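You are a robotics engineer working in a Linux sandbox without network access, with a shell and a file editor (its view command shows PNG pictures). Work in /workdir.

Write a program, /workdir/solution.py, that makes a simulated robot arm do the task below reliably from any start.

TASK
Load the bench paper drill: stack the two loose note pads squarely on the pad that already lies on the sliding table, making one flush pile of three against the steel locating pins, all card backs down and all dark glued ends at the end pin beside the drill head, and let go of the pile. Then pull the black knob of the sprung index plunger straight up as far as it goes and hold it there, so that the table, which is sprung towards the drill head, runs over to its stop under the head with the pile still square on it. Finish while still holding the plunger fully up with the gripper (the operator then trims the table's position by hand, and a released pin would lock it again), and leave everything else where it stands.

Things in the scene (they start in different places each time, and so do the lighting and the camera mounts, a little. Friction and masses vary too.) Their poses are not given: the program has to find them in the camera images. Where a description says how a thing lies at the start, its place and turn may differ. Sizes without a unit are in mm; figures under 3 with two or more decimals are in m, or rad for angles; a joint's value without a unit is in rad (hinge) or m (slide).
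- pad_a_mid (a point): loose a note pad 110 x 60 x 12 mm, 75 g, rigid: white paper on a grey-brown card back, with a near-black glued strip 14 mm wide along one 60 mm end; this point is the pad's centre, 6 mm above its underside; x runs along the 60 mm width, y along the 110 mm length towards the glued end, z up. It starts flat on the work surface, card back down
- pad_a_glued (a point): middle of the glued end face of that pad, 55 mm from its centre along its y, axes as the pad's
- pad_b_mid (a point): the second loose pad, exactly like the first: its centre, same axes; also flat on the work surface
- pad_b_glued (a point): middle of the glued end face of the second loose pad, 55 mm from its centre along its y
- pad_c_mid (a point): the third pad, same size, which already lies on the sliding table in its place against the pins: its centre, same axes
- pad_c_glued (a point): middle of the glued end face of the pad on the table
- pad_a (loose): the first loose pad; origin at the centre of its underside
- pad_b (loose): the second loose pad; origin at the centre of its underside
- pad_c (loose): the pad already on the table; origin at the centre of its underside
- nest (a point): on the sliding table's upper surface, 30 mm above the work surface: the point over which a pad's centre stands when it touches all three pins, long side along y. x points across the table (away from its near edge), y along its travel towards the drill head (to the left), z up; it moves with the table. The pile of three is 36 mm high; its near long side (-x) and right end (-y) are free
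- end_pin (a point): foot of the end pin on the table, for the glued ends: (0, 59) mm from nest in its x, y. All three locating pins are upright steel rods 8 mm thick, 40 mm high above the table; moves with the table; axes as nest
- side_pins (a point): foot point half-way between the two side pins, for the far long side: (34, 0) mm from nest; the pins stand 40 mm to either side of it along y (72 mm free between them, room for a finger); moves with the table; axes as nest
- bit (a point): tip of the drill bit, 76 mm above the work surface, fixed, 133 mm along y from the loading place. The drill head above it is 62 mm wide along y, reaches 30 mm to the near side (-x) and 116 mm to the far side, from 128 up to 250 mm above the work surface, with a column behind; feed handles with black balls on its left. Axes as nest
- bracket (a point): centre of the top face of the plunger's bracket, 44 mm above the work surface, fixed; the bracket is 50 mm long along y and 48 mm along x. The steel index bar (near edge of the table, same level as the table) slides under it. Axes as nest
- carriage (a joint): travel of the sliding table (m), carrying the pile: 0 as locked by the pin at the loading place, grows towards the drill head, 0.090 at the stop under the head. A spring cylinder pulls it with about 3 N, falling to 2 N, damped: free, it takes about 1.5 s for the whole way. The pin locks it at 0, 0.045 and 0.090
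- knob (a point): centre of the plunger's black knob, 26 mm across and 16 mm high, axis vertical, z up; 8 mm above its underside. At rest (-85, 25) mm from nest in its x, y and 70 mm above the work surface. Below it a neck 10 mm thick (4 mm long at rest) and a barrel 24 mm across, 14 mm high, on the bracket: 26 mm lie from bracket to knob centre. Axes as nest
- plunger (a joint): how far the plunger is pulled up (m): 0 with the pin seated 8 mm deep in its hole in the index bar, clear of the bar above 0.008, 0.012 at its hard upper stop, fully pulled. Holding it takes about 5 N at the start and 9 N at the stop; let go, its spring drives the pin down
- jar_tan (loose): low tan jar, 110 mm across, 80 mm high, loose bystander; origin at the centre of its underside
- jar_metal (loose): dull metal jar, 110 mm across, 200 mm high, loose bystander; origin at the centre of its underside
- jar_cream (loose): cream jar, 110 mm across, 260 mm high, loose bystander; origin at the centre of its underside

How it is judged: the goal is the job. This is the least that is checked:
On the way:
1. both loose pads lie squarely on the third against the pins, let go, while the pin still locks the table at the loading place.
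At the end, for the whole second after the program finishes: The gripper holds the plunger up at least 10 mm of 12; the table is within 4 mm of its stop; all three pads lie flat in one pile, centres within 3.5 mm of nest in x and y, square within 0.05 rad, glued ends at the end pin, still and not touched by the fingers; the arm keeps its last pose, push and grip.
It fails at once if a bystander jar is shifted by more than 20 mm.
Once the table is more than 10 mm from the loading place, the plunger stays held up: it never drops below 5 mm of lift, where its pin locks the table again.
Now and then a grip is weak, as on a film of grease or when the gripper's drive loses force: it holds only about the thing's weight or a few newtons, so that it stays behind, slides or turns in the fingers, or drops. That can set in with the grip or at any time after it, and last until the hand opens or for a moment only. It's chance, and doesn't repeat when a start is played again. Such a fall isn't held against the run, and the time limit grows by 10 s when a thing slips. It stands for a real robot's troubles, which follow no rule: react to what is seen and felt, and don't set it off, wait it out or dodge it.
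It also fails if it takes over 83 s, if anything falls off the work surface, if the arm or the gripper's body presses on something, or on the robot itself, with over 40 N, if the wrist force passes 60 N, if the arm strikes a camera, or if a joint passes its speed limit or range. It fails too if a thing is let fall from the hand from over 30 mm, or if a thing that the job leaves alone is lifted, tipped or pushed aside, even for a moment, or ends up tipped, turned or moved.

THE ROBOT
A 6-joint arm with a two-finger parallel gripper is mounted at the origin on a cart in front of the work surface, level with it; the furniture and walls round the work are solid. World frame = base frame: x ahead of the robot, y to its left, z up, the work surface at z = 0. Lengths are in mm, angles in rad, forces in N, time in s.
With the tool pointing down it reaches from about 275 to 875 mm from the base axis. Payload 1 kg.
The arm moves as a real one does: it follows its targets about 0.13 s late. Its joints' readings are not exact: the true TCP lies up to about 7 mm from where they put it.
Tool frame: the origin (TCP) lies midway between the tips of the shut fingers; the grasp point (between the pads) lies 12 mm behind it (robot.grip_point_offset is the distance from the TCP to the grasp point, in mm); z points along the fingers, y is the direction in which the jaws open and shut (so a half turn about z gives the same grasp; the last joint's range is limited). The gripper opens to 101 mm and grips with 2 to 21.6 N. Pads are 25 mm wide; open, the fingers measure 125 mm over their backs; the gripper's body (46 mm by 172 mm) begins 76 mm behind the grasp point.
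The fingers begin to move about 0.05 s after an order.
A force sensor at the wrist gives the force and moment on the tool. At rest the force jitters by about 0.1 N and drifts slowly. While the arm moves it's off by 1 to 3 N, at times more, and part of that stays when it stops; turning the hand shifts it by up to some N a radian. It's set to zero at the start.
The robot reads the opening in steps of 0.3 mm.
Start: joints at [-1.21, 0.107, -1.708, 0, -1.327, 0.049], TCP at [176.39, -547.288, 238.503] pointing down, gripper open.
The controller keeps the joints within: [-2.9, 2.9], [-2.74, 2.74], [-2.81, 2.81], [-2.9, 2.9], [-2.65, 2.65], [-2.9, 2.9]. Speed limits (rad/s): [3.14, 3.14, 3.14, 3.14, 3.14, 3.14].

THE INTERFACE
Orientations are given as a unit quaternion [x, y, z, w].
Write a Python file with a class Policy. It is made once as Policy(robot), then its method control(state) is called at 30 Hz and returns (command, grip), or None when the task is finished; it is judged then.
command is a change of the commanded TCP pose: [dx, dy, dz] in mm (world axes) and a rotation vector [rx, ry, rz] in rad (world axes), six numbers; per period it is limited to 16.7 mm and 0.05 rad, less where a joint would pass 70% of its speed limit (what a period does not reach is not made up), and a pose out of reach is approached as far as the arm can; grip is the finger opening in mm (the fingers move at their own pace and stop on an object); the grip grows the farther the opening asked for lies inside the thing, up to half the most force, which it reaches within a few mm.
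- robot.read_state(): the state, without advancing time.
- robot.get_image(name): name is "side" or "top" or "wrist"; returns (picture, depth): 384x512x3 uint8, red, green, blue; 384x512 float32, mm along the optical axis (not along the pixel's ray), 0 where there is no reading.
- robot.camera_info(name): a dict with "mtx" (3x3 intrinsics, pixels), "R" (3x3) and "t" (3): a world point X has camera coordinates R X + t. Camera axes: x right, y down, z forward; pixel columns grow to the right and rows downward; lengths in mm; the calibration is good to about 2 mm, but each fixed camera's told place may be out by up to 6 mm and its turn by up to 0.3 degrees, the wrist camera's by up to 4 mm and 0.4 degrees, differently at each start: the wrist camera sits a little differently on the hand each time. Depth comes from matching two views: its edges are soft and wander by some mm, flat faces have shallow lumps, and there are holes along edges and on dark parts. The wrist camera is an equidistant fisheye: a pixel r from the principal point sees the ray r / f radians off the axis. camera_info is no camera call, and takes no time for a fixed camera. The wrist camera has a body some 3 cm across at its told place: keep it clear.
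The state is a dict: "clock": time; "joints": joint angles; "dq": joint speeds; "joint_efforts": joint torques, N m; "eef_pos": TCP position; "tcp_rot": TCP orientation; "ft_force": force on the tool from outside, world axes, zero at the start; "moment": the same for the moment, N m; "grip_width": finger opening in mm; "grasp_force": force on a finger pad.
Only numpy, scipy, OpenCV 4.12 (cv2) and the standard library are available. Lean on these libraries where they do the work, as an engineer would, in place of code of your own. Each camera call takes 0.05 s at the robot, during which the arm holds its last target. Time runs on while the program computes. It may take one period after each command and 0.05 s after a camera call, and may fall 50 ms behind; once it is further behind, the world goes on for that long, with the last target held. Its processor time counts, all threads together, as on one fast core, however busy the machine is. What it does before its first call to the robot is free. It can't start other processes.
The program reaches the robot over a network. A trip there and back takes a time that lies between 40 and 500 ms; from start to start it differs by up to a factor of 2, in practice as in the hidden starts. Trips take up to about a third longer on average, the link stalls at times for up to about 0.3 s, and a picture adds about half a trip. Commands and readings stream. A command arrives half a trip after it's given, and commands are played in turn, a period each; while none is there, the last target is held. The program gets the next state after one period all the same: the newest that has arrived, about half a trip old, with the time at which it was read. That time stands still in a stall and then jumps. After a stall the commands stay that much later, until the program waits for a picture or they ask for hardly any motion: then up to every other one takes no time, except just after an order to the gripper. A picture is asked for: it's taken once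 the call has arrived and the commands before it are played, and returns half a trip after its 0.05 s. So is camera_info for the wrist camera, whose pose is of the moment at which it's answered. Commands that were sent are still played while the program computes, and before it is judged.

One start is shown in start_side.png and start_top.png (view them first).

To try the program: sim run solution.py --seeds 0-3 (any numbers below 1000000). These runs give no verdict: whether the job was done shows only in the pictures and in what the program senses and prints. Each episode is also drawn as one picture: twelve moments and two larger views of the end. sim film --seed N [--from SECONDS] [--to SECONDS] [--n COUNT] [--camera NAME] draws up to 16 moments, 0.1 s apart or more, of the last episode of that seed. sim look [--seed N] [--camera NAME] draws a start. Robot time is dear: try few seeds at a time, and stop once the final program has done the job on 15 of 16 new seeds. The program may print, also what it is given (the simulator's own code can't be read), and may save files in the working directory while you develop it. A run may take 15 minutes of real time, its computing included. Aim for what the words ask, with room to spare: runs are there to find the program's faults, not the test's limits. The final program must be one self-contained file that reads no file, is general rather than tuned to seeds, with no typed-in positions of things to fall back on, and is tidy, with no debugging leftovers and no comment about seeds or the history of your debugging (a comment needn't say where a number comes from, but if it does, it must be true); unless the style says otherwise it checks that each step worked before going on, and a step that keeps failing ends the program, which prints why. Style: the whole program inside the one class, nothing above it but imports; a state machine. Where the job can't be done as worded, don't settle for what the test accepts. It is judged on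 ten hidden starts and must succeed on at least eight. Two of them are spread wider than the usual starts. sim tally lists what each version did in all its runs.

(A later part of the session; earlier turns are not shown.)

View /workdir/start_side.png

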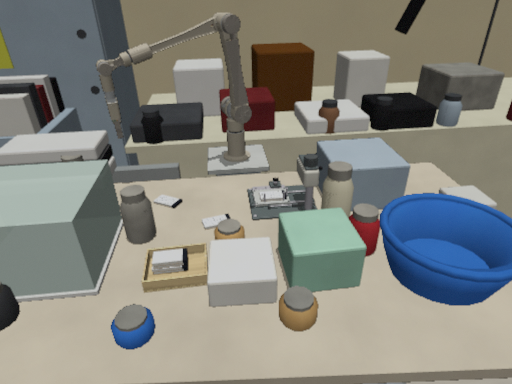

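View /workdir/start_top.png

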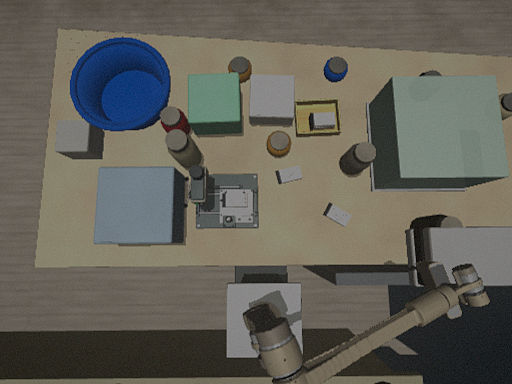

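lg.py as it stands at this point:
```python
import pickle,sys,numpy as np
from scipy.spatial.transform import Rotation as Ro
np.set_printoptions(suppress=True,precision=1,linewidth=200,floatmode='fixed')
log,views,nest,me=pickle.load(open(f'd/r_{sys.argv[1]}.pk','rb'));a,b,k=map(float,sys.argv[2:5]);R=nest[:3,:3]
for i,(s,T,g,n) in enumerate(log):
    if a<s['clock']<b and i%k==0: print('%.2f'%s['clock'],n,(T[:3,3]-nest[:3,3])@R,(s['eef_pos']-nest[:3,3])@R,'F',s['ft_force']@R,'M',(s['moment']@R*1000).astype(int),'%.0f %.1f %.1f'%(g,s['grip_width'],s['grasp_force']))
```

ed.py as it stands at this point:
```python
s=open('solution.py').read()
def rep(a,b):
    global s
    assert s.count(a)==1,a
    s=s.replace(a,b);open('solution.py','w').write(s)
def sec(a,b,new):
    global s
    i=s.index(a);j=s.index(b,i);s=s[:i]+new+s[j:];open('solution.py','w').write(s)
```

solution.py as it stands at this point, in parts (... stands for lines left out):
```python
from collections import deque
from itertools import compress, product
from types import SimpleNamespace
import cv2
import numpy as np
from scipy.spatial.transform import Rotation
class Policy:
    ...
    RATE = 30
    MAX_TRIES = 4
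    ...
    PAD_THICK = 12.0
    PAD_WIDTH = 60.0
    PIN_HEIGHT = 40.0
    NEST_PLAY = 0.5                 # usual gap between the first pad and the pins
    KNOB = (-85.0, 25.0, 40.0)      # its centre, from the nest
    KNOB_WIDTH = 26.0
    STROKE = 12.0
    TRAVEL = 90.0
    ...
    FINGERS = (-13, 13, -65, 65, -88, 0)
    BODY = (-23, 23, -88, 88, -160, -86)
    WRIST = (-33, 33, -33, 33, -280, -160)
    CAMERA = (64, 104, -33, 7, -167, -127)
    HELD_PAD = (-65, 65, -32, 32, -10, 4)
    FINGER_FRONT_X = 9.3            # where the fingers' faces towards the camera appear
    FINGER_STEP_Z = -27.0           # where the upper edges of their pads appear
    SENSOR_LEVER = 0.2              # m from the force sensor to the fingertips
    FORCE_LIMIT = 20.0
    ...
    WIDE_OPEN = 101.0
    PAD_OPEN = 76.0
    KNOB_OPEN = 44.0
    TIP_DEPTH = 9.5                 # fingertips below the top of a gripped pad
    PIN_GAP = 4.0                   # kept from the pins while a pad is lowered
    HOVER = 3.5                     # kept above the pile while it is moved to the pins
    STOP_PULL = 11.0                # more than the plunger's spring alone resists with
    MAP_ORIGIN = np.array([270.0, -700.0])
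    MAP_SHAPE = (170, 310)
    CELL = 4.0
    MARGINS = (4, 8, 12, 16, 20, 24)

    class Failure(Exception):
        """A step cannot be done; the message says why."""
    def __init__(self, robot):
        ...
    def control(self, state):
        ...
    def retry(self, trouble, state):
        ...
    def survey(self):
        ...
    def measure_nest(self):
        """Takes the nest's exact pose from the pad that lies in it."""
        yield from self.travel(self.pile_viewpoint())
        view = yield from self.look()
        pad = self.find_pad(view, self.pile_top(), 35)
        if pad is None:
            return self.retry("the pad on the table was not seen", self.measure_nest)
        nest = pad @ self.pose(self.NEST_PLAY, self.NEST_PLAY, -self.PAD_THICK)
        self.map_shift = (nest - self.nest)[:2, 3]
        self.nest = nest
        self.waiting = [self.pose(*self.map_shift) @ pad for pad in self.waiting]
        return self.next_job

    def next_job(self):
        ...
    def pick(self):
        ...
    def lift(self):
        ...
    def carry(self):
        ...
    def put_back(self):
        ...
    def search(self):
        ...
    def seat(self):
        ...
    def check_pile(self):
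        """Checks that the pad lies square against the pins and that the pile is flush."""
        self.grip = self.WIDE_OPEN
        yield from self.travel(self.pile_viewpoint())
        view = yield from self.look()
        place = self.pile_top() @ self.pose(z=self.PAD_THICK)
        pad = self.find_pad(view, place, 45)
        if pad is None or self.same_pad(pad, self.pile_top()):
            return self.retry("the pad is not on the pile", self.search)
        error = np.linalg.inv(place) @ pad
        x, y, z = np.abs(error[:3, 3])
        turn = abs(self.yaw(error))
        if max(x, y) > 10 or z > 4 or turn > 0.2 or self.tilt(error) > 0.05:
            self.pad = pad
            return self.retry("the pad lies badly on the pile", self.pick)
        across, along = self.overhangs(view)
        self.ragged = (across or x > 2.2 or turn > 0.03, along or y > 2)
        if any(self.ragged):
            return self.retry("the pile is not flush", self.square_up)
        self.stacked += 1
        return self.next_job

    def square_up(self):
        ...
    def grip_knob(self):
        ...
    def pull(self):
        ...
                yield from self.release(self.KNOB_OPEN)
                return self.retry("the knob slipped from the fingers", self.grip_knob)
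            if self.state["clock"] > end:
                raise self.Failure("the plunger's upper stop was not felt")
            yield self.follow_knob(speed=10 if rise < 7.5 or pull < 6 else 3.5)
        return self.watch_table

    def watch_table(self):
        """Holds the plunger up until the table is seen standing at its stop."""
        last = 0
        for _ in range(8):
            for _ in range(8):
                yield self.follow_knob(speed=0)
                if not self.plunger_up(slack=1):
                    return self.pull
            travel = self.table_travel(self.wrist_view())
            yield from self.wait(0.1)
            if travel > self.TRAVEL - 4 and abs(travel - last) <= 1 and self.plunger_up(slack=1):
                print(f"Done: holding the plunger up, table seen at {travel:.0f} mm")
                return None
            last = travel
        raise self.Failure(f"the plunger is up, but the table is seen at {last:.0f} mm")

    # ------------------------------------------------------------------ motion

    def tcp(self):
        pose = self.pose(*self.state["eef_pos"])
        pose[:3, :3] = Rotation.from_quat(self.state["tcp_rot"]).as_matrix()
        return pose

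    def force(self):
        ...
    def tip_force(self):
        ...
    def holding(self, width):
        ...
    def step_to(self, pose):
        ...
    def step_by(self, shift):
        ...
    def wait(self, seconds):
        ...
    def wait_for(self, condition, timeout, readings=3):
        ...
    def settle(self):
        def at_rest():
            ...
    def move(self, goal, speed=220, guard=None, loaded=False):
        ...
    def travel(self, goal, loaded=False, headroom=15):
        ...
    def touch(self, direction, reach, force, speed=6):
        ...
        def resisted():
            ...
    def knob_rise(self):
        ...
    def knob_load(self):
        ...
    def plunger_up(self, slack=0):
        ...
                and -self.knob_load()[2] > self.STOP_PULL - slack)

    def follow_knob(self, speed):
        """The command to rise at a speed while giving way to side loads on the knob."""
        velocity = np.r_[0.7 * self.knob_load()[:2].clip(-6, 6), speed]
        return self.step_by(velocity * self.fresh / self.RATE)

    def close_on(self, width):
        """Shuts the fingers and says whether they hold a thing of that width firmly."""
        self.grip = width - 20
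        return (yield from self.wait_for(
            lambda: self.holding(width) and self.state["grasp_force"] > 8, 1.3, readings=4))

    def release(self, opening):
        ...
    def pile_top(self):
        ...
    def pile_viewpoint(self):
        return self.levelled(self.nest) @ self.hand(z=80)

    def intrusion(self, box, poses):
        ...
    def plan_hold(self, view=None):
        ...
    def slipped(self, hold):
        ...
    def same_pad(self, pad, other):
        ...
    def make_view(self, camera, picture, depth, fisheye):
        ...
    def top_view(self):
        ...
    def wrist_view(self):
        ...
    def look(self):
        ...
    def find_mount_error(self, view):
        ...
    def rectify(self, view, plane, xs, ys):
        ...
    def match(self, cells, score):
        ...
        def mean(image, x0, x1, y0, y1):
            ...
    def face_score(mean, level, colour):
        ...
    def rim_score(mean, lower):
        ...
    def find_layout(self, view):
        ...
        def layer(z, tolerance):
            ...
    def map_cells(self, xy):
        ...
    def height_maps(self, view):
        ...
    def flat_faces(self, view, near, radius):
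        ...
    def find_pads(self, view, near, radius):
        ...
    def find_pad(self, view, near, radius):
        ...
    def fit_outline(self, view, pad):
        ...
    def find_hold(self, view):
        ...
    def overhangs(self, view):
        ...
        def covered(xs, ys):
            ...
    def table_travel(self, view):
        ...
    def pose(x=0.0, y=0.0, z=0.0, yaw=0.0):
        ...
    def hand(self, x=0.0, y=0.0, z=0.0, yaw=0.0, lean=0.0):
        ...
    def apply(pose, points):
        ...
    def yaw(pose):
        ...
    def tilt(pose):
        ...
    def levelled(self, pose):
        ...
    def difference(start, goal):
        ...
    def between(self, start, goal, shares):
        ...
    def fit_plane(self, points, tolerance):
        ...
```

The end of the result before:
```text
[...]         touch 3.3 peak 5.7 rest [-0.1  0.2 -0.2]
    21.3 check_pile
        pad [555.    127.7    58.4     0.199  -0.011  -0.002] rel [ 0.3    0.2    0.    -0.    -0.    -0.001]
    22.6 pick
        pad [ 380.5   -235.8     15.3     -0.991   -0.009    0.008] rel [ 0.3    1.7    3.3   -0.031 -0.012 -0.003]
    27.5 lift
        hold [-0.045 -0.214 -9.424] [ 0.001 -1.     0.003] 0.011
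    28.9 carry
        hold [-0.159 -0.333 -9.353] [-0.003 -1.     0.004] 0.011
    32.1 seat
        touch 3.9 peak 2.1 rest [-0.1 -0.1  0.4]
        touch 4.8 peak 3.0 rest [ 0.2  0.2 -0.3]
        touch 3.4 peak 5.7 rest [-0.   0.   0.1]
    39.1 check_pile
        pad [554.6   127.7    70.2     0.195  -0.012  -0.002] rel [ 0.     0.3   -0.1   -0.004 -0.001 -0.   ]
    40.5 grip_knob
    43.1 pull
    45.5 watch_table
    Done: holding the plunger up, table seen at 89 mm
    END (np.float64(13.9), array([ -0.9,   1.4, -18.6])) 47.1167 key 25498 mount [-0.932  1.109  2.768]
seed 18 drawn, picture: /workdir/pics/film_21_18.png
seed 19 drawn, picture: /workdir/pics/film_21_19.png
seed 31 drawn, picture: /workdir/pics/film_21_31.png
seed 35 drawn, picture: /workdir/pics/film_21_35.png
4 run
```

```bash
cd /workdir; python3 lg.py 52882 43.8 49 2;echo; python3 lg.py 44528 42.2 45.2 2; cat > t2.py <<'E'
import pickle,sys,glob,numpy as np,cv2
from solution import Policy
np.set_printoptions(suppress=True,precision=2,linewidth=200)
class R:
    def get_image(s,n): return s.im
    def camera_info(s,n): return s.c
for k in sorted(glob.glob('d/r_*')):
    log,views,nest,me=pickle.load(open(k,'rb'));r=R();p=Policy(r);p.mount_error=me
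    for c,I,d,f,st,n,sk in views:
        if n!='check_pile':continue
        r.im=(I,d);r.c=c;p.state=st;v=p.wrist_view();o=[]
        for l in range(1,sk+1):
            L=nest@p.pose(z=12*l);e=np.arange(0,12,.25)
            for xs,ys,ax in((-30-e,np.arange(25.,52),1),(-30-e,-np.arange(25.,52),1),(np.arange(-25.,26),-55-e,0)):
                h=p.rectify(v,L,xs,ys)[0];m=np.mean(abs(h)<4,axis=ax)>.5;o.append(e[m].max() if m.any() else -1)
        print(k,np.array(o))
E
python3 t2.py
```

```text
43.84 grip_knob [-85.1  25.0  30.0] [-84.8  25.0  30.2] F [ 0.4 -0.1 -0.1] M [ 13 -21 -13] 6 38.2 0.0
43.90 grip_knob [-85.1  25.0  30.0] [-85.0  24.9  30.0] F [ 0.4 -0.1 -0.0] M [ 11  -9 -10] 6 30.7 0.0
43.98 grip_knob [-85.1  25.0  30.0] [-85.4  24.9  30.0] F [-0.1 -0.2 -0.0] M [-23  59 -13] 6 25.5 10.8
44.04 pull [-85.1  25.0  30.3] [-85.4  24.9  30.0] F [-0.1 -0.0  0.4] M [ -8 109 -12] 6 25.5 10.8
44.11 pull [-85.1  25.0  31.0] [-85.4  24.9  30.0] F [-0.1 -0.1  0.3] M [ 17  89 -13] 6 25.5 10.8
44.17 pull [-85.1  25.0  31.7] [-85.4  24.9  30.0] F [-0.3 -0.0  0.5] M [ 10  99 -10] 6 25.5 10.8
44.23 pull [-85.2  25.0  32.3] [-85.5  24.9  29.9] F [-0.2  0.0  0.3] M [  2  98 -11] 6 25.5 10.8
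44.30 pull [-85.2  25.0  33.0] [-85.4  24.9  30.0] F [-0.0  0.1  0.1] M [ 18  61 -18] 6 25.5 10.8
44.37 pull [-85.2  25.0  33.7] [-85.4  24.9  30.0] F [ 0.5  0.2 -0.8] M [ 59 -10 -14] 6 25.5 10.8
44.44 pull [-85.2  25.0  34.3] [-85.4  24.9  30.0] F [ 1.2  0.4 -2.9] M [ 130 -158   -5] 6 25.5 10.8
44.51 pull [-85.1  25.0  35.0] [-85.4  24.9  30.0] F [ 2.2  1.0 -4.9] M [ 208 -344   -5] 6 25.5 10.8
44.57 pull [-85.0  25.1  35.7] [-85.5  24.9  30.2] F [ 2.7  1.3 -6.4] M [ 287 -503   -9] 6 25.5 10.8
44.63 pull [-84.9  25.1  36.3] [-85.5  24.9  31.0] F [ 3.1  1.6 -7.0] M [ 321 -539    0] 6 25.5 10.8
44.70 pull [-84.8  25.2  37.0] [-85.5  24.9  32.1] F [ 3.2  1.4 -6.9] M [ 343 -570   -8] 6 25.5 10.8
44.77 pull [-84.6  25.3  37.7] [-85.5  24.9  33.1] F [ 3.8  1.8 -7.2] M [ 365 -602    7] 6 25.5 10.8
44.84 pull [-84.5  25.4  38.3] [-85.5  24.8  34.1] F [ 3.2  1.9 -7.5] M [ 374 -593   16] 6 25.5 10.8
44.90 pull [-84.4  25.5  39.0] [-85.5  24.9  34.8] F [ 2.9  2.0 -7.6] M [ 376 -591   11] 6 25.5 10.8
44.98 pull [-84.2  25.5  39.7] [-85.5  24.9  35.6] F [ 3.0  2.2 -7.8] M [ 372 -585    6] 6 25.5 10.8
45.03 pull [-84.1  25.6  40.3] [-85.5  24.9  36.2] F [ 3.1  1.8 -8.3] M [ 369 -578    4] 6 25.5 10.8
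45.10 pull [-84.0  25.7  41.0] [-85.5  24.9  36.9] F [ 2.9  1.9 -8.7] M [ 352 -555    6] 6 25.5 10.8
45.17 pull [-83.8  25.8  41.4] [-85.5  24.8  37.6] F [ 2.8  1.7 -8.5] M [ 348 -535    0] 6 25.5 10.8
45.24 pull [-83.7  25.9  41.7] [-85.5  24.9  38.4] F [ 3.0  1.3 -8.0] M [ 314 -477   -4] 6 25.5 10.8
45.30 pull [-83.6  25.9  41.9] [-85.5  24.9  39.2] F [ 2.4  1.1 -8.5] M [ 275 -416   -4] 6 25.5 10.8
45.37 pull [-83.5  26.0  42.1] [-85.5  24.9  39.6] F [ 2.0  1.2 -8.4] M [ 264 -390   -6] 6 25.5 10.8
45.44 pull [-83.4  26.0  42.4] [-85.5  24.8  40.1] F [ 1.3  1.2 -8.5] M [ 231 -327   -4] 6 25.5 10.8
45.50 pull [-83.4  26.1  42.6] [-85.4  24.8  40.4] F [ 1.4  0.8 -8.9] M [ 204 -289  -17] 6 25.5 10.8
45.58 pull [-83.3  26.1  42.8] [-85.4  24.8  40.6] F [ 1.2  0.8 -9.2] M [ 167 -238  -11] 6 25.5 10.8
45.63 pull [-83.2  26.2  43.1] [-85.4  24.9  40.8] F [ 0.8  0.4 -9.1] M [ 143 -191  -12] 6 25.5 10.8
45.70 pull [-83.2  26.2  43.3] [-85.4  24.8  41.0] F [ 0.5  0.5 -9.3] M [ 117 -138  -10] 6 25.5 10.8
45.77 pull [-83.2  26.2  43.5] [-85.5  24.8  41.2] F [ 0.1  0.4 -9.4] M [ 78 -74   1] 6 25.5 10.8
45.83 pull [-83.2  26.2  43.8] [-85.4  24.8  41.4] F [-0.2  0.0 -9.6] M [ 46 -21  -3] 6 25.5 10.8
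45.90 pull [-83.2  26.2  44.0] [-85.4  24.9  41.6] F [-0.4 -0.0 -9.5] M [16 24 -6] 6 25.5 10.8
45.98 pull [-83.2  26.2  44.2] [-85.4  24.9  41.9] F [-1.1 -0.5 -9.8] M [-26  87  -6] 6 25.5 10.8
46.03 pull [-83.2  26.2  44.5] [-85.4  24.8  42.1] F [-1.2 -0.4 -9.7] M [-49 138 -12] 6 25.5 10.8
46.11 pull [-83.2  26.2  44.7] [-85.4  24.8  42.1] F [ -1.2  -0.8 -10.2] M [-56 151 -14] 6 25.5 10.8
46.17 pull [-83.3  26.2  44.9] [-85.4  24.8  42.1] F [ -1.1  -0.7 -11.1] M [-65 152 -18] 6 25.5 10.8
46.23 watch_table [-83.3  26.2  44.9] [-85.4  24.9  42.1] F [ -1.0  -0.7 -11.8] M [-72 155  -8] 6 25.5 10.8
46.30 watch_table [-83.4  26.1  44.9] [-85.4  24.9  42.1] F [ -1.1  -0.8 -12.8] M [-74 130 -11] 6 25.5 10.8
46.37 watch_table [-83.4  26.1  44.9] [-85.4  24.9  42.2] F [ -0.9  -0.7 -14.0] M [-70 122 -10] 6 25.5 10.8
46.44 watch_table [-83.4  26.1  44.9] [-85.4  24.9  42.2] F [ -0.8  -0.7 -15.3] M [-73  94  -6] 6 25.5 10.8
46.92 watch_table [-83.4  26.1  44.9] [-85.4  24.9  42.3] F [  0.3   0.1 -19.9] M [ 76 -97  -7] 6 25.5 10.8
46.99 watch_table [-83.4  26.1  44.9] [-85.4  24.9  42.3] F [  0.5   0.2 -20.4] M [  99 -128   -8] 6 25.5 10.8
47.05 watch_table [-83.4  26.1  44.9] [-85.4  24.9  42.3] F [  0.5   0.2 -20.8] M [ 120 -160  -11] 6 25.5 10.8
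47.12 watch_table [-83.4  26.2  44.9] [-85.4  24.9  42.3] F [  0.7   0.5 -21.1] M [ 152 -186   -8] 6 25.5 10.8
47.18 watch_table [-83.3  26.2  44.9] [-85.4  24.9  42.3] F [  0.8   0.6 -21.6] M [ 165 -221   -9] 6 25.5 10.8
47.25 watch_table [-83.3  26.2  44.9] [-85.4  24.8  42.3] F [  1.1   0.6 -22.0] M [ 193 -257   -3] 6 25.5 10.8
47.73 watch_table [-83.3  26.2  44.9] [-85.4  24.8  42.4] F [  2.2   1.4 -23.6] M [ 346 -448   -6] 6 25.5 10.8
47.81 watch_table [-83.2  26.3  44.9] [-85.4  24.8  42.4] F [  2.5   1.8 -23.6] M [ 379 -468   -2] 6 25.5 10.8
47.87 watch_table [-83.1  26.4  44.9] [-85.5  24.8  42.4] F [  2.6   1.5 -24.2] M [ 379 -494    0] 6 25.5 10.8
47.94 watch_table [-83.0  26.4  44.9] [-85.5  24.8  42.4] F [  2.6   1.7 -24.4] M [ 408 -525  -10] 6 25.5 10.8
48.00 watch_table [-82.9  26.5  44.9] [-85.5  24.8  42.4] F [  2.9   1.8 -24.4] M [ 415 -552   -4] 6 25.5 10.8
48.49 watch_table [-82.9  26.5  44.9] [-85.5  24.8  42.4] F [  3.4   2.1 -25.0] M [ 465 -627    0] 6 25.5 10.8
48.56 watch_table [-82.9  26.5  44.9] [-85.5  24.8  42.4] F [  3.4   1.9 -25.1] M [ 474 -631   -1] 6 25.5 10.8

42.26 pull [-82.3  25.9  43.1] [-85.0  24.9  40.6] F [ 1.2  0.5 -9.2] M [  45 -333    5] 6 25.5 10.8
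42.33 pull [-82.2  25.9  43.3] [-85.0  24.9  40.8] F [ 0.8  0.5 -9.2] M [  27 -270    5] 6 25.5 10.8
42.39 pull [-82.2  25.9  43.5] [-85.0  24.8  41.0] F [ 0.5  0.2 -9.5] M [  25 -191    6] 6 25.5 10.8
42.46 pull [-82.1  25.9  43.8] [-85.0  24.9  41.2] F [-0.0  0.5 -9.6] M [   8 -117    7] 6 25.5 10.8
42.52 pull [-82.1  25.9  44.0] [-85.0  24.9  41.4] F [-0.2  0.5 -9.6] M [ 12 -42   3] 6 25.5 10.8
42.59 pull [-82.1  25.9  44.2] [-85.0  24.9  41.7] F [-0.7  0.2 -9.6] M [-2 40 -2] 6 25.5 10.8
42.66 pull [-82.1  25.9  44.5] [-85.0  24.9  41.9] F [-1.1  0.1 -9.5] M [-12 117   6] 6 25.5 10.8
42.73 pull [-82.2  25.9  44.7] [-85.0  24.9  42.0] F [-1.4  0.1 -9.8] M [-14 180   0] 6 25.5 10.8
42.79 pull [-82.2  25.9  44.9] [-84.9  24.9  42.0] F [ -1.7   0.2 -10.8] M [-16 220   0] 6 25.5 10.8
42.86 pull [-82.3  25.9  45.2] [-85.0  24.9  42.0] F [ -1.9   0.1 -11.6] M [  0 239   0] 6 25.5 10.8
42.92 watch_table [-82.3  25.9  45.2] [-85.0  24.9  42.0] F [ -2.0   0.2 -12.2] M [ 10 253  -2] 6 25.5 10.8
42.99 watch_table [-82.4  25.9  45.2] [-85.0  24.9  42.1] F [ -1.9   0.3 -13.3] M [ 29 253  -2] 6 25.5 10.8
43.06 watch_table [-82.4  25.9  45.2] [-85.0  24.9  42.1] F [ -1.8   0.3 -14.4] M [ 50 239  -3] 6 25.5 10.8
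43.12 watch_table [-82.5  25.9  45.2] [-85.0  24.9  42.1] F [ -1.8   0.3 -15.4] M [ 61 231   4] 6 25.5 10.8
43.56 watch_table [-82.5  25.9  45.2] [-84.9  24.8  42.2] F [ -1.4   1.3 -19.6] M [224 136 -10] 6 25.5 10.8
43.62 watch_table [-82.5  25.9  45.2] [-85.0  24.8  42.1] F [ -1.1   1.5 -20.4] M [237 123  -4] 6 25.5 10.8
43.69 watch_table [-82.5  26.0  45.2] [-85.0  24.8  42.2] F [ -1.0   1.6 -20.3] M [285  91  -8] 6 25.5 10.8
43.76 watch_table [-82.6  26.0  45.2] [-85.0  24.8  42.2] F [ -0.7   1.6 -20.9] M [315  68 -11] 6 25.5 10.8
43.83 watch_table [-82.6  26.1  45.2] [-85.0  24.8  42.2] F [ -0.5   1.8 -21.6] M [331  43  -5] 6 25.5 10.8
43.89 watch_table [-82.6  26.1  45.2] [-85.0  24.9  42.2] F [ -0.4   1.9 -21.7] M [372  19  -5] 6 25.5 10.8
44.32 watch_table [-82.6  26.1  45.2] [-84.9  24.6  43.7] F [ -0.6   2.1 -19.6] M [352 112 -15] 6 25.5 10.8
44.38 watch_table [-82.6  26.2  45.2] [-84.9  24.6  43.7] F [ -0.6   1.9 -19.3] M [375  78 -13] 6 25.5 10.8
44.45 watch_table [-82.6  26.3  45.2] [-84.9  24.6  43.7] F [ -0.6   1.9 -19.4] M [396 105 -12] 6 25.5 10.8
44.52 watch_table [-82.7  26.4  45.2] [-84.9  24.6  43.7] F [ -0.5   2.0 -19.5] M [391  90 -11] 6 25.5 10.8
44.58 watch_table [-82.7  26.5  45.2] [-84.9  24.6  43.7] F [ -0.6   1.9 -19.4] M [381  89 -15] 6 25.5 10.8
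45.02 watch_table [-82.7  26.5  45.2] [-84.9  24.6  43.7] F [ -0.6   1.2 -18.4] M [233 131 -10] 6 25.5 10.8
45.08 watch_table [-82.7  26.5  45.2] [-84.9  24.6  43.7] F [ -0.8   0.9 -18.1] M [201 166 -13] 6 25.5 10.8
d/r_23832.pk [ 3.   -1.    1.25]
d/r_23832.pk [2.75 3.25 1.25]
d/r_23832.pk [ 6.75 -1.    1.25  2.75 -1.    0.75]
d/r_25498.pk [-1. -1.  1.]
d/r_25498.pk [-1.  -1.   1.  -1.  -1.   0.5]
d/r_2890.pk [ 2.75 -1.    0.75]
d/r_2890.pk [ 6.   -1.    0.75  2.5  -1.    0.5 ]
d/r_30532.pk [2.   2.25 0.75]
d/r_30532.pk [ 4.75  5.25  0.5  -1.    1.75  0.5 ]
d/r_39105.pk [2.75 2.   0.5 ]
d/r_39105.pk [-1.  -1.   0.5 -1.  -1.  -1. ]
d/r_40574.pk [1.5  1.75 5.25]
d/r_40574.pk [ 1.75  2.   -1.  ]
d/r_40574.pk [ 5.25  5.5   3.5  -1.   -1.    4.  ]
d/r_40574.pk [ 4.75 -1.   -1.   -1.   -1.   -1.  ]
d/r_44528.pk [-1.    2.75  1.  ]
d/r_44528.pk [ 6.25 -1.    1.    2.75 -1.    0.75]
d/r_44698.pk [ 2.5 -1.   0.5]
d/r_44698.pk [ 6.25 -1.    0.5   2.5  -1.    0.  ]
d/r_52882.pk [4.   3.5  0.75]
d/r_52882.pk [-1.   -1.    0.75  3.75 -1.    0.5 ]
d/r_6322.pk [2.   1.75 0.5 ]
d/r_6322.pk [ 4.5 -1.   0.5  1.  -1.  -1. ]
```

```bash
cd /workdir; python3 - <<'E'
from ed import *
sec('''    def watch_table''','''    # ------------------------------------------------------------------ motion''','''    def watch_table(self):
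        """Holds the plunger against its stop until the table is seen to have run over."""
        for _ in range(5):
            if not (yield from self.hold_knob(0.9)):
                return self.pull
            travel = self.table_travel(self.wrist_view())
            if not (yield from self.hold_knob(0.3)):
                return self.pull
            if travel > self.TRAVEL - 4:
                print(f"Done: holding the plunger up, table seen at {travel:.0f} mm")
                return None
        raise self.Failure("the plunger is up, but the table is not seen at its stop")

''')
rep('''    def close_on''','''    def hold_knob(self, seconds):
        """Keeps a steady pull, which the arm would otherwise raise until the knob slides out.
        Says whether the plunger stayed up."""
        for _ in range(round(seconds * self.RATE)):
            speed = 0.4 * (self.HOLD_PULL + self.knob_load()[2])
            lead = (self.target - self.tcp())[2, 3]
            yield self.follow_knob(speed if lead > 0.3 else max(speed, 0))
            if not self.plunger_up(slack=1):
                return False
        return True

    def close_on''')
rep('''else 3.5)
''','''else 3)
        yield self.step_by((0, 0, -0.5))
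''')
rep('''    MAP_ORIGIN =''','''    HOLD_PULL = 12.5
    MAP_ORIGIN =''')
rep('''        yield from self.travel(self.pile_viewpoint())
        view = yield from self.look()
        pad = self''','''        yield from self.travel(self.levelled(self.nest) @ self.hand(z=80))
        view = yield from self.look()
        pad = self''')
rep('''        return self.levelled(self.nest) @ self.hand(z=80)
''','''        """Puts the camera straight above the pile's near side, with no finger in the way."""
        rolled = self.pose(-26, 0, 80)
        rolled[:3, :3] = Rotation.from_euler("y", -0.14).as_matrix()
        return self.levelled(self.nest) @ rolled @ self.hand()
''')
E
rm d/r_*; cat solution.py wrap.txt > dev.py; sim run dev.py --seeds 31,40-44 | grep -vE "touch|drawn|hold \["; python3 t2.py
```

```text
seed 31: ran (46.43 s, 0.11 s of it while the program computed)
  peaks (forces smoothed over 0.04 s; joint_speed as a share of its limit): {'wrist_N': 17.06, 'joint_speed': 0.61}
  printed:
    0.0 measure_nest
        pad [541.9     7.1    46.9    -0.     -0.001  -0.001] rel [-8.1   -0.9    4.9   -0.    -0.001 -0.001]
    7.2 pick
        pad [ 484.4   -196.1     16.7      1.015    0.       0.008] rel [ 1.3   -1.6    4.7   -0.032  0.007  0.004]
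    11.0 lift
    12.2 carry
    14.6 seat
    21.7 check_pile
        pad [541.7     8.     58.5     0.     -0.002   0.002] rel [-0.7    0.4   -0.4    0.    -0.     0.002]
    23.2 pick
        pad [ 631.3   -219.3     17.8     -0.698   -0.004   -0.001] rel [-0.     1.4    5.8   -0.    -0.002 -0.003]
    27.2 lift
    28.3 carry
    30.6 seat
    37.3 check_pile
        pad [541.5     7.8    70.7     0.     -0.002   0.001] rel [-0.9    0.2   -0.2    0.    -0.     0.001]
    38.8 grip_knob
    41.1 pull
    43.5 watch_table
    Done: holding the plunger up, table seen at 88 mm
    END (np.float64(12.2), array([ -1.3,   0. , -16.5])) 45.0083 key 23832 mount [3.75  4.064 1.122]
seed 40: ran (45.54 s, 0.12 s of it while the program computed)
  peaks (forces smoothed over 0.04 s; joint_speed as a share of its limit): {'wrist_N': 17.8, 'joint_speed': 0.31}
  printed:
    0.0 measure_nest
        pad [589.5    71.4    46.1    -0.167  -0.012  -0.002] rel [ 5.5   12.5    4.1    0.007 -0.012 -0.004]
    4.8 pick
        pad [ 398.6   -163.8     15.      -0.524   -0.012    0.003] rel [ 2.1   -3.     3.    -0.    -0.012 -0.004]
    8.9 lift
    10.1 carry
    12.7 seat
    19.5 check_pile
        pad [590.     71.9    58.     -0.163  -0.011  -0.001] rel [-0.     0.1   -0.1    0.005  0.001  0.001]
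    21.1 pick
        pad [ 543.7   -312.      16.3     -0.365   -0.01     0.002] rel [ 2.7   -3.     4.3   -0.016 -0.01  -0.001]
    25.7 lift
    26.8 carry
    29.8 seat
    36.4 check_pile
        pad [589.6    72.     70.     -0.167  -0.011  -0.001] rel [-0.3    0.2   -0.1    0.001  0.001  0.001]
    37.9 grip_knob
    40.2 pull
    42.6 watch_table
    Done: holding the plunger up, table seen at 88 mm
    END (np.float64(12.2), array([ -0.9,   0.2, -17.5])) 44.125 key 30101 mount [ 0.786 -2.357  3.483]
seed 41: ran (44.71 s, 0.12 s of it while the program computed)
  peaks (forces smoothed over 0.04 s; joint_speed as a share of its limit): {'wrist_N': 17.56, 'joint_speed': 0.48}
  printed:
    0.0 measure_nest
        pad [572.7   127.8    46.2     0.143  -0.006  -0.006] rel [ 7.     3.2    4.2    0.056 -0.007 -0.005]
    4.8 pick
        pad [ 488.1   -131.6     15.7      0.769    0.002    0.001] rel [-9.2   -2.1    3.7   -0.016  0.002 -0.001]
    8.8 lift
    9.8 carry
    12.4 seat
    19.1 check_pile
        pad [572.7   128.4    57.7     0.147  -0.004  -0.005] rel [-0.3    0.2   -0.5    0.004  0.002  0.001]
    20.5 pick
        pad [ 556.2   -288.4     17.       0.381   -0.001   -0.   ] rel [-2.6   -4.2    5.     0.032 -0.001  0.   ]
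    25.2 lift
    26.3 carry
    29.3 seat
    35.7 check_pile
        pad [572.2   127.9    69.7     0.143  -0.004  -0.004] rel [-0.8   -0.1   -0.5   -0.     0.002  0.002]
    37.1 grip_knob
    39.4 pull
    41.8 watch_table
    Done: holding the plunger up, table seen at 88 mm
    END (np.float64(12.1), array([ -0.8,   0.3, -17.4])) 43.3167 key 29631 mount [ 3.884  0.39  -2.558]
seed 42: ran (45.63 s, 0.17 s of it while the program computed)
  peaks (forces smoothed over 0.04 s; joint_speed as a share of its limit): {'wrist_N': 17.5, 'joint_speed': 0.32}
  printed:
    0.0 measure_nest
        pad [556.2   -13.     46.6     0.095  -0.006   0.004] rel [ 2.2    7.     4.6    0.095 -0.006  0.004]
    5.0 pick
        pad [ 596.7   -275.2     16.8      0.405   -0.003    0.007] rel [-4.8   -1.2    4.8    0.056 -0.001  0.007]
    9.1 lift
    10.3 carry
    12.7 seat
    19.9 check_pile
        pad [556.4   -12.5    58.3     0.087  -0.006   0.005] rel [-0.2   -0.2   -0.3   -0.008 -0.     0.001]
    21.5 pick
        pad [ 409.    -290.      16.3     -0.468   -0.004    0.007] rel [-3.    -2.7    4.3   -0.119 -0.006  0.005]
    25.9 lift
    27.0 carry
    29.7 seat
    36.4 check_pile
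        pad [555.9   -12.4    70.1     0.099  -0.006   0.005] rel [-0.7   -0.    -0.5    0.004 -0.     0.001]
    37.9 grip_knob
    40.2 pull
    42.7 watch_table
    Done: holding the plunger up, table seen at 88 mm
    END (np.float64(12.2), array([ -0.8,   0.7, -17.6])) 44.2167 key 7642 mount [ 1.294 -0.704  0.525]
seed 43: ran (44.37 s, 0.12 s of it while the program computed)
  peaks (forces smoothed over 0.04 s; joint_speed as a share of its limit): {'wrist_N': 17.09, 'joint_speed': 0.37}
  printed:
    0.0 measure_nest
        pad [536.4     3.9    45.1     0.139  -0.005   0.003] rel [-1.6    0.1    3.1    0.052 -0.005  0.004]
    4.8 pick
        pad [ 557.1   -239.      15.9      0.56    -0.004    0.007] rel [-5.    -1.1    3.9    0.036 -0.     0.008]
    8.6 lift
    9.7 carry
    12.0 seat
    19.0 check_pile
        pad [536.2     4.8    56.3     0.139  -0.005   0.005] rel [-0.5    0.4   -0.8    0.     0.001  0.001]
    20.5 pick
        pad [ 464.    -340.7     15.4     -0.785   -0.       0.005] rel [ 0.2   -1.4    3.4    0.    -0.004  0.003]
    24.8 lift
    26.0 carry
    28.6 seat
    35.4 check_pile
        pad [536.2     4.7    68.2     0.139  -0.005   0.005] rel [-0.5    0.2   -0.9    0.     0.     0.001]
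    36.7 grip_knob
    39.0 pull
    41.5 watch_table
    Done: holding the plunger up, table seen at 88 mm
    END (np.float64(12.2), array([ -1.5,   0.2, -16.5])) 42.9667 key 46349 mount [ 4.563 -0.448 -1.234]
seed 44: ran (48.36 s, 0.11 s of it while the program computed)
  peaks (forces smoothed over 0.04 s; joint_speed as a share of its limit): {'wrist_N': 17.66, 'joint_speed': 0.26}
  printed:
    0.0 measure_nest
        pad [633.9   127.3    47.9     0.195  -0.005  -0.006] rel [-3.4    3.9    5.9    0.02  -0.006 -0.005]
    7.8 pick
        pad [ 563.4   -173.      17.5     -0.634   -0.011   -0.002] rel [ 3.9   -3.1    5.5    0.064 -0.007 -0.009]
    11.9 lift
    13.0 carry
    15.5 seat
    22.4 check_pile
        pad [633.5   127.9    59.4     0.195  -0.003  -0.005] rel [-0.7    0.2   -0.5   -0.     0.002  0.   ]
    23.9 pick
        pad [ 597.3   -310.3     18.4      0.293   -0.002   -0.001] rel [-5.4   -0.8    6.4    0.031 -0.002 -0.001]
    28.6 lift
    29.7 carry
    32.8 seat
    39.4 check_pile
        pad [633.7   127.7    71.3     0.195  -0.005  -0.006] rel [-0.5    0.1   -0.7    0.    -0.001  0.001]
    40.8 grip_knob
    43.1 pull
    45.5 watch_table
    Done: holding the plunger up, table seen at 88 mm
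    END (np.float64(12.2), array([ -0.9,   1.2, -17.7])) 46.9667 key 48343 mount [ 1.802 -1.723 -1.858]
6 run
d/r_23832.pk [1.25 1.   1.  ]
d/r_23832.pk [ 1.25 -1.    1.    0.5   0.25  0.25]
d/r_29631.pk [1.   0.75 1.  ]
d/r_29631.pk [1.25 1.25 1.   0.75 0.75 0.5 ]
d/r_30101.pk [0.25 0.25 0.75]
d/r_30101.pk [0.75 0.5  0.75 0.   0.   0.5 ]
d/r_46349.pk [ 1.   -1.    0.75]
d/r_46349.pk [1.25 0.75 0.75 0.75 0.5  0.25]
d/r_48343.pk [ 0.75 -1.    0.5 ]
d/r_48343.pk [ 1.   -1.    0.75  0.5  -1.    0.5 ]
d/r_7642.pk [0.5  1.   0.75]
d/r_7642.pk [1.   1.25 0.75 0.25 0.5  0.75]
```

```bash
cd /workdir; python3 lg.py 48343 45 47 2; cat > t3.py <<'E'
import pickle,glob,numpy as np,cv2
from solution import Policy
class R:
    def get_image(s,n): return s.im
    def camera_info(s,n): return s.c
o=[]
for k in sorted(glob.glob('d/r_*')):
    log,views,nest,me=pickle.load(open(k,'rb'));r=R();p=Policy(r);c,I,d=views[0][:3];r.im=(I,d);r.c=c
    H=p.height_maps(p.top_view())[0];J=cv2.applyColorMap(np.clip(H/2,0,255).astype('u1'),cv2.COLORMAP_TURBO)
    T=np.array([l[1][:3,3] for l in log]);print(k,T[:,2].max(),H.max(),np.abs([l[0]['joints'] for l in log]).max(0).round(2))
    i,cc=p.map_cells(T[:,:2]);J[cc]=255;o.append(cv2.resize(J[::-1,::-1],None,fx=1.7,fy=1.7,interpolation=0))
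cv2.imwrite('m.png',np.vstack([np.hstack(o[:3]),np.hstack(o[3:6])]))
E
python3 t3.py
```

View /workdir/m.png

```text
45.05 pull [-82.1  24.8  43.7] [-84.9  25.0  41.5] F [-1.1 -0.9 -9.4] M [-86  86  -3] 6 25.5 10.8
45.12 pull [-82.1  24.8  43.9] [-84.8  25.0  41.7] F [-1.7 -0.9 -9.2] M [-76 167   0] 6 25.5 10.8
45.18 pull [-82.2  24.8  44.1] [-84.8  25.0  41.8] F [-1.9 -0.6 -9.4] M [-62 241  -2] 6 25.5 10.8
45.25 pull [-82.2  24.8  44.3] [-84.8  25.0  42.0] F [-2.2 -0.4 -9.8] M [-57 316  -9] 6 25.5 10.8
45.31 pull [-82.3  24.8  44.5] [-84.8  25.0  42.2] F [ -2.7  -0.6 -10.2] M [-50 371  -9] 6 25.5 10.8
45.38 pull [-82.4  24.8  44.7] [-84.8  25.0  42.2] F [ -2.7  -0.4 -10.5] M [-18 404  -5] 6 25.5 10.8
45.45 pull [-82.4  24.8  44.3] [-84.8  25.0  42.2] F [ -2.8  -0.3 -10.9] M [ -9 414 -10] 6 25.5 10.8
45.52 watch_table [-82.6  24.8  44.3] [-84.8  25.0  42.2] F [ -2.9  -0.4 -11.5] M [  6 431  -8] 6 25.5 10.8
45.58 watch_table [-82.7  24.8  44.3] [-84.8  25.0  42.2] F [ -2.9  -0.3 -12.5] M [ 23 420  -8] 6 25.5 10.8
45.65 watch_table [-82.8  24.8  44.3] [-84.8  25.0  42.2] F [ -3.1  -0.3 -12.7] M [ 36 453 -14] 6 25.5 10.8
45.72 watch_table [-82.9  24.8  44.3] [-84.8  25.0  42.2] F [ -3.0  -0.2 -12.9] M [ 52 470 -13] 6 25.5 10.8
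45.78 watch_table [-83.0  24.8  44.3] [-84.8  25.0  42.2] F [ -3.1   0.0 -13.2] M [ 65 492 -15] 6 25.5 10.8
45.85 watch_table [-83.1  24.8  44.2] [-84.8  25.0  42.2] F [ -3.2   0.1 -13.9] M [ 79 492  -4] 6 25.5 10.8
45.92 watch_table [-83.2  24.8  44.2] [-84.8  25.0  42.2] F [ -3.1   0.1 -14.3] M [ 94 493 -10] 6 25.5 10.8
45.98 watch_table [-83.4  24.8  44.1] [-84.8  25.0  42.3] F [ -3.1   0.2 -14.7] M [106 496 -10] 6 25.5 10.8
46.05 watch_table [-83.5  24.9  44.0] [-84.8  25.0  42.3] F [ -3.0   0.2 -15.2] M [117 470 -12] 6 25.5 10.8
46.12 watch_table [-83.6  24.9  43.9] [-84.8  25.0  42.3] F [ -2.7   0.3 -15.4] M [137 443 -11] 6 25.5 10.8
46.18 watch_table [-83.7  24.9  43.9] [-84.8  25.0  42.3] F [ -2.7   0.5 -15.6] M [153 403 -10] 6 25.5 10.8
46.25 watch_table [-83.8  25.0  43.8] [-84.8  25.0  42.3] F [ -2.4   0.4 -15.8] M [161 375  -9] 6 25.5 10.8
46.32 watch_table [-83.9  25.0  43.7] [-84.8  25.0  42.3] F [ -2.2   0.5 -16.1] M [177 334 -10] 6 25.5 10.8
46.38 watch_table [-84.0  25.0  43.5] [-84.8  25.0  42.3] F [ -2.0   0.5 -16.0] M [189 302 -13] 6 25.5 10.8
46.73 watch_table [-84.1  25.1  43.4] [-84.8  25.0  42.3] F [ -1.3   0.9 -17.1] M [242 177  -3] 6 25.5 10.8
46.80 watch_table [-84.1  25.1  43.3] [-84.8  25.0  42.3] F [ -1.2   0.8 -17.2] M [254 145 -15] 6 25.5 10.8
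46.87 watch_table [-84.1  25.2  43.2] [-84.8  25.0  42.3] F [ -1.1   0.7 -17.2] M [257 128  -9] 6 25.5 10.8
46.93 watch_table [-84.2  25.3  43.0] [-84.8  25.0  42.3] F [ -1.1   0.8 -17.2] M [265  99 -14] 6 25.5 10.8
d/r_23832.pk 464.63110578610184 535.5886 [1.21 0.55 2.16 0.01 1.76 1.98]
d/r_29631.pk 232.98783540922358 276.42047 [1.21 0.47 2.14 0.03 1.33 1.77]
d/r_30101.pk 232.96546324986224 274.20175 [1.21 0.47 2.25 0.06 1.33 2.01]
d/r_46349.pk 232.9928170826158 275.85114 [1.21 0.43 2.18 0.02 1.33 1.77]
d/r_48343.pk 475.7188916555446 546.64606 [1.21 0.53 1.89 0.14 1.8  2.02]
d/r_7642.pk 232.94334062482685 276.0192 [1.21 0.47 2.13 0.17 1.33 1.68]
```

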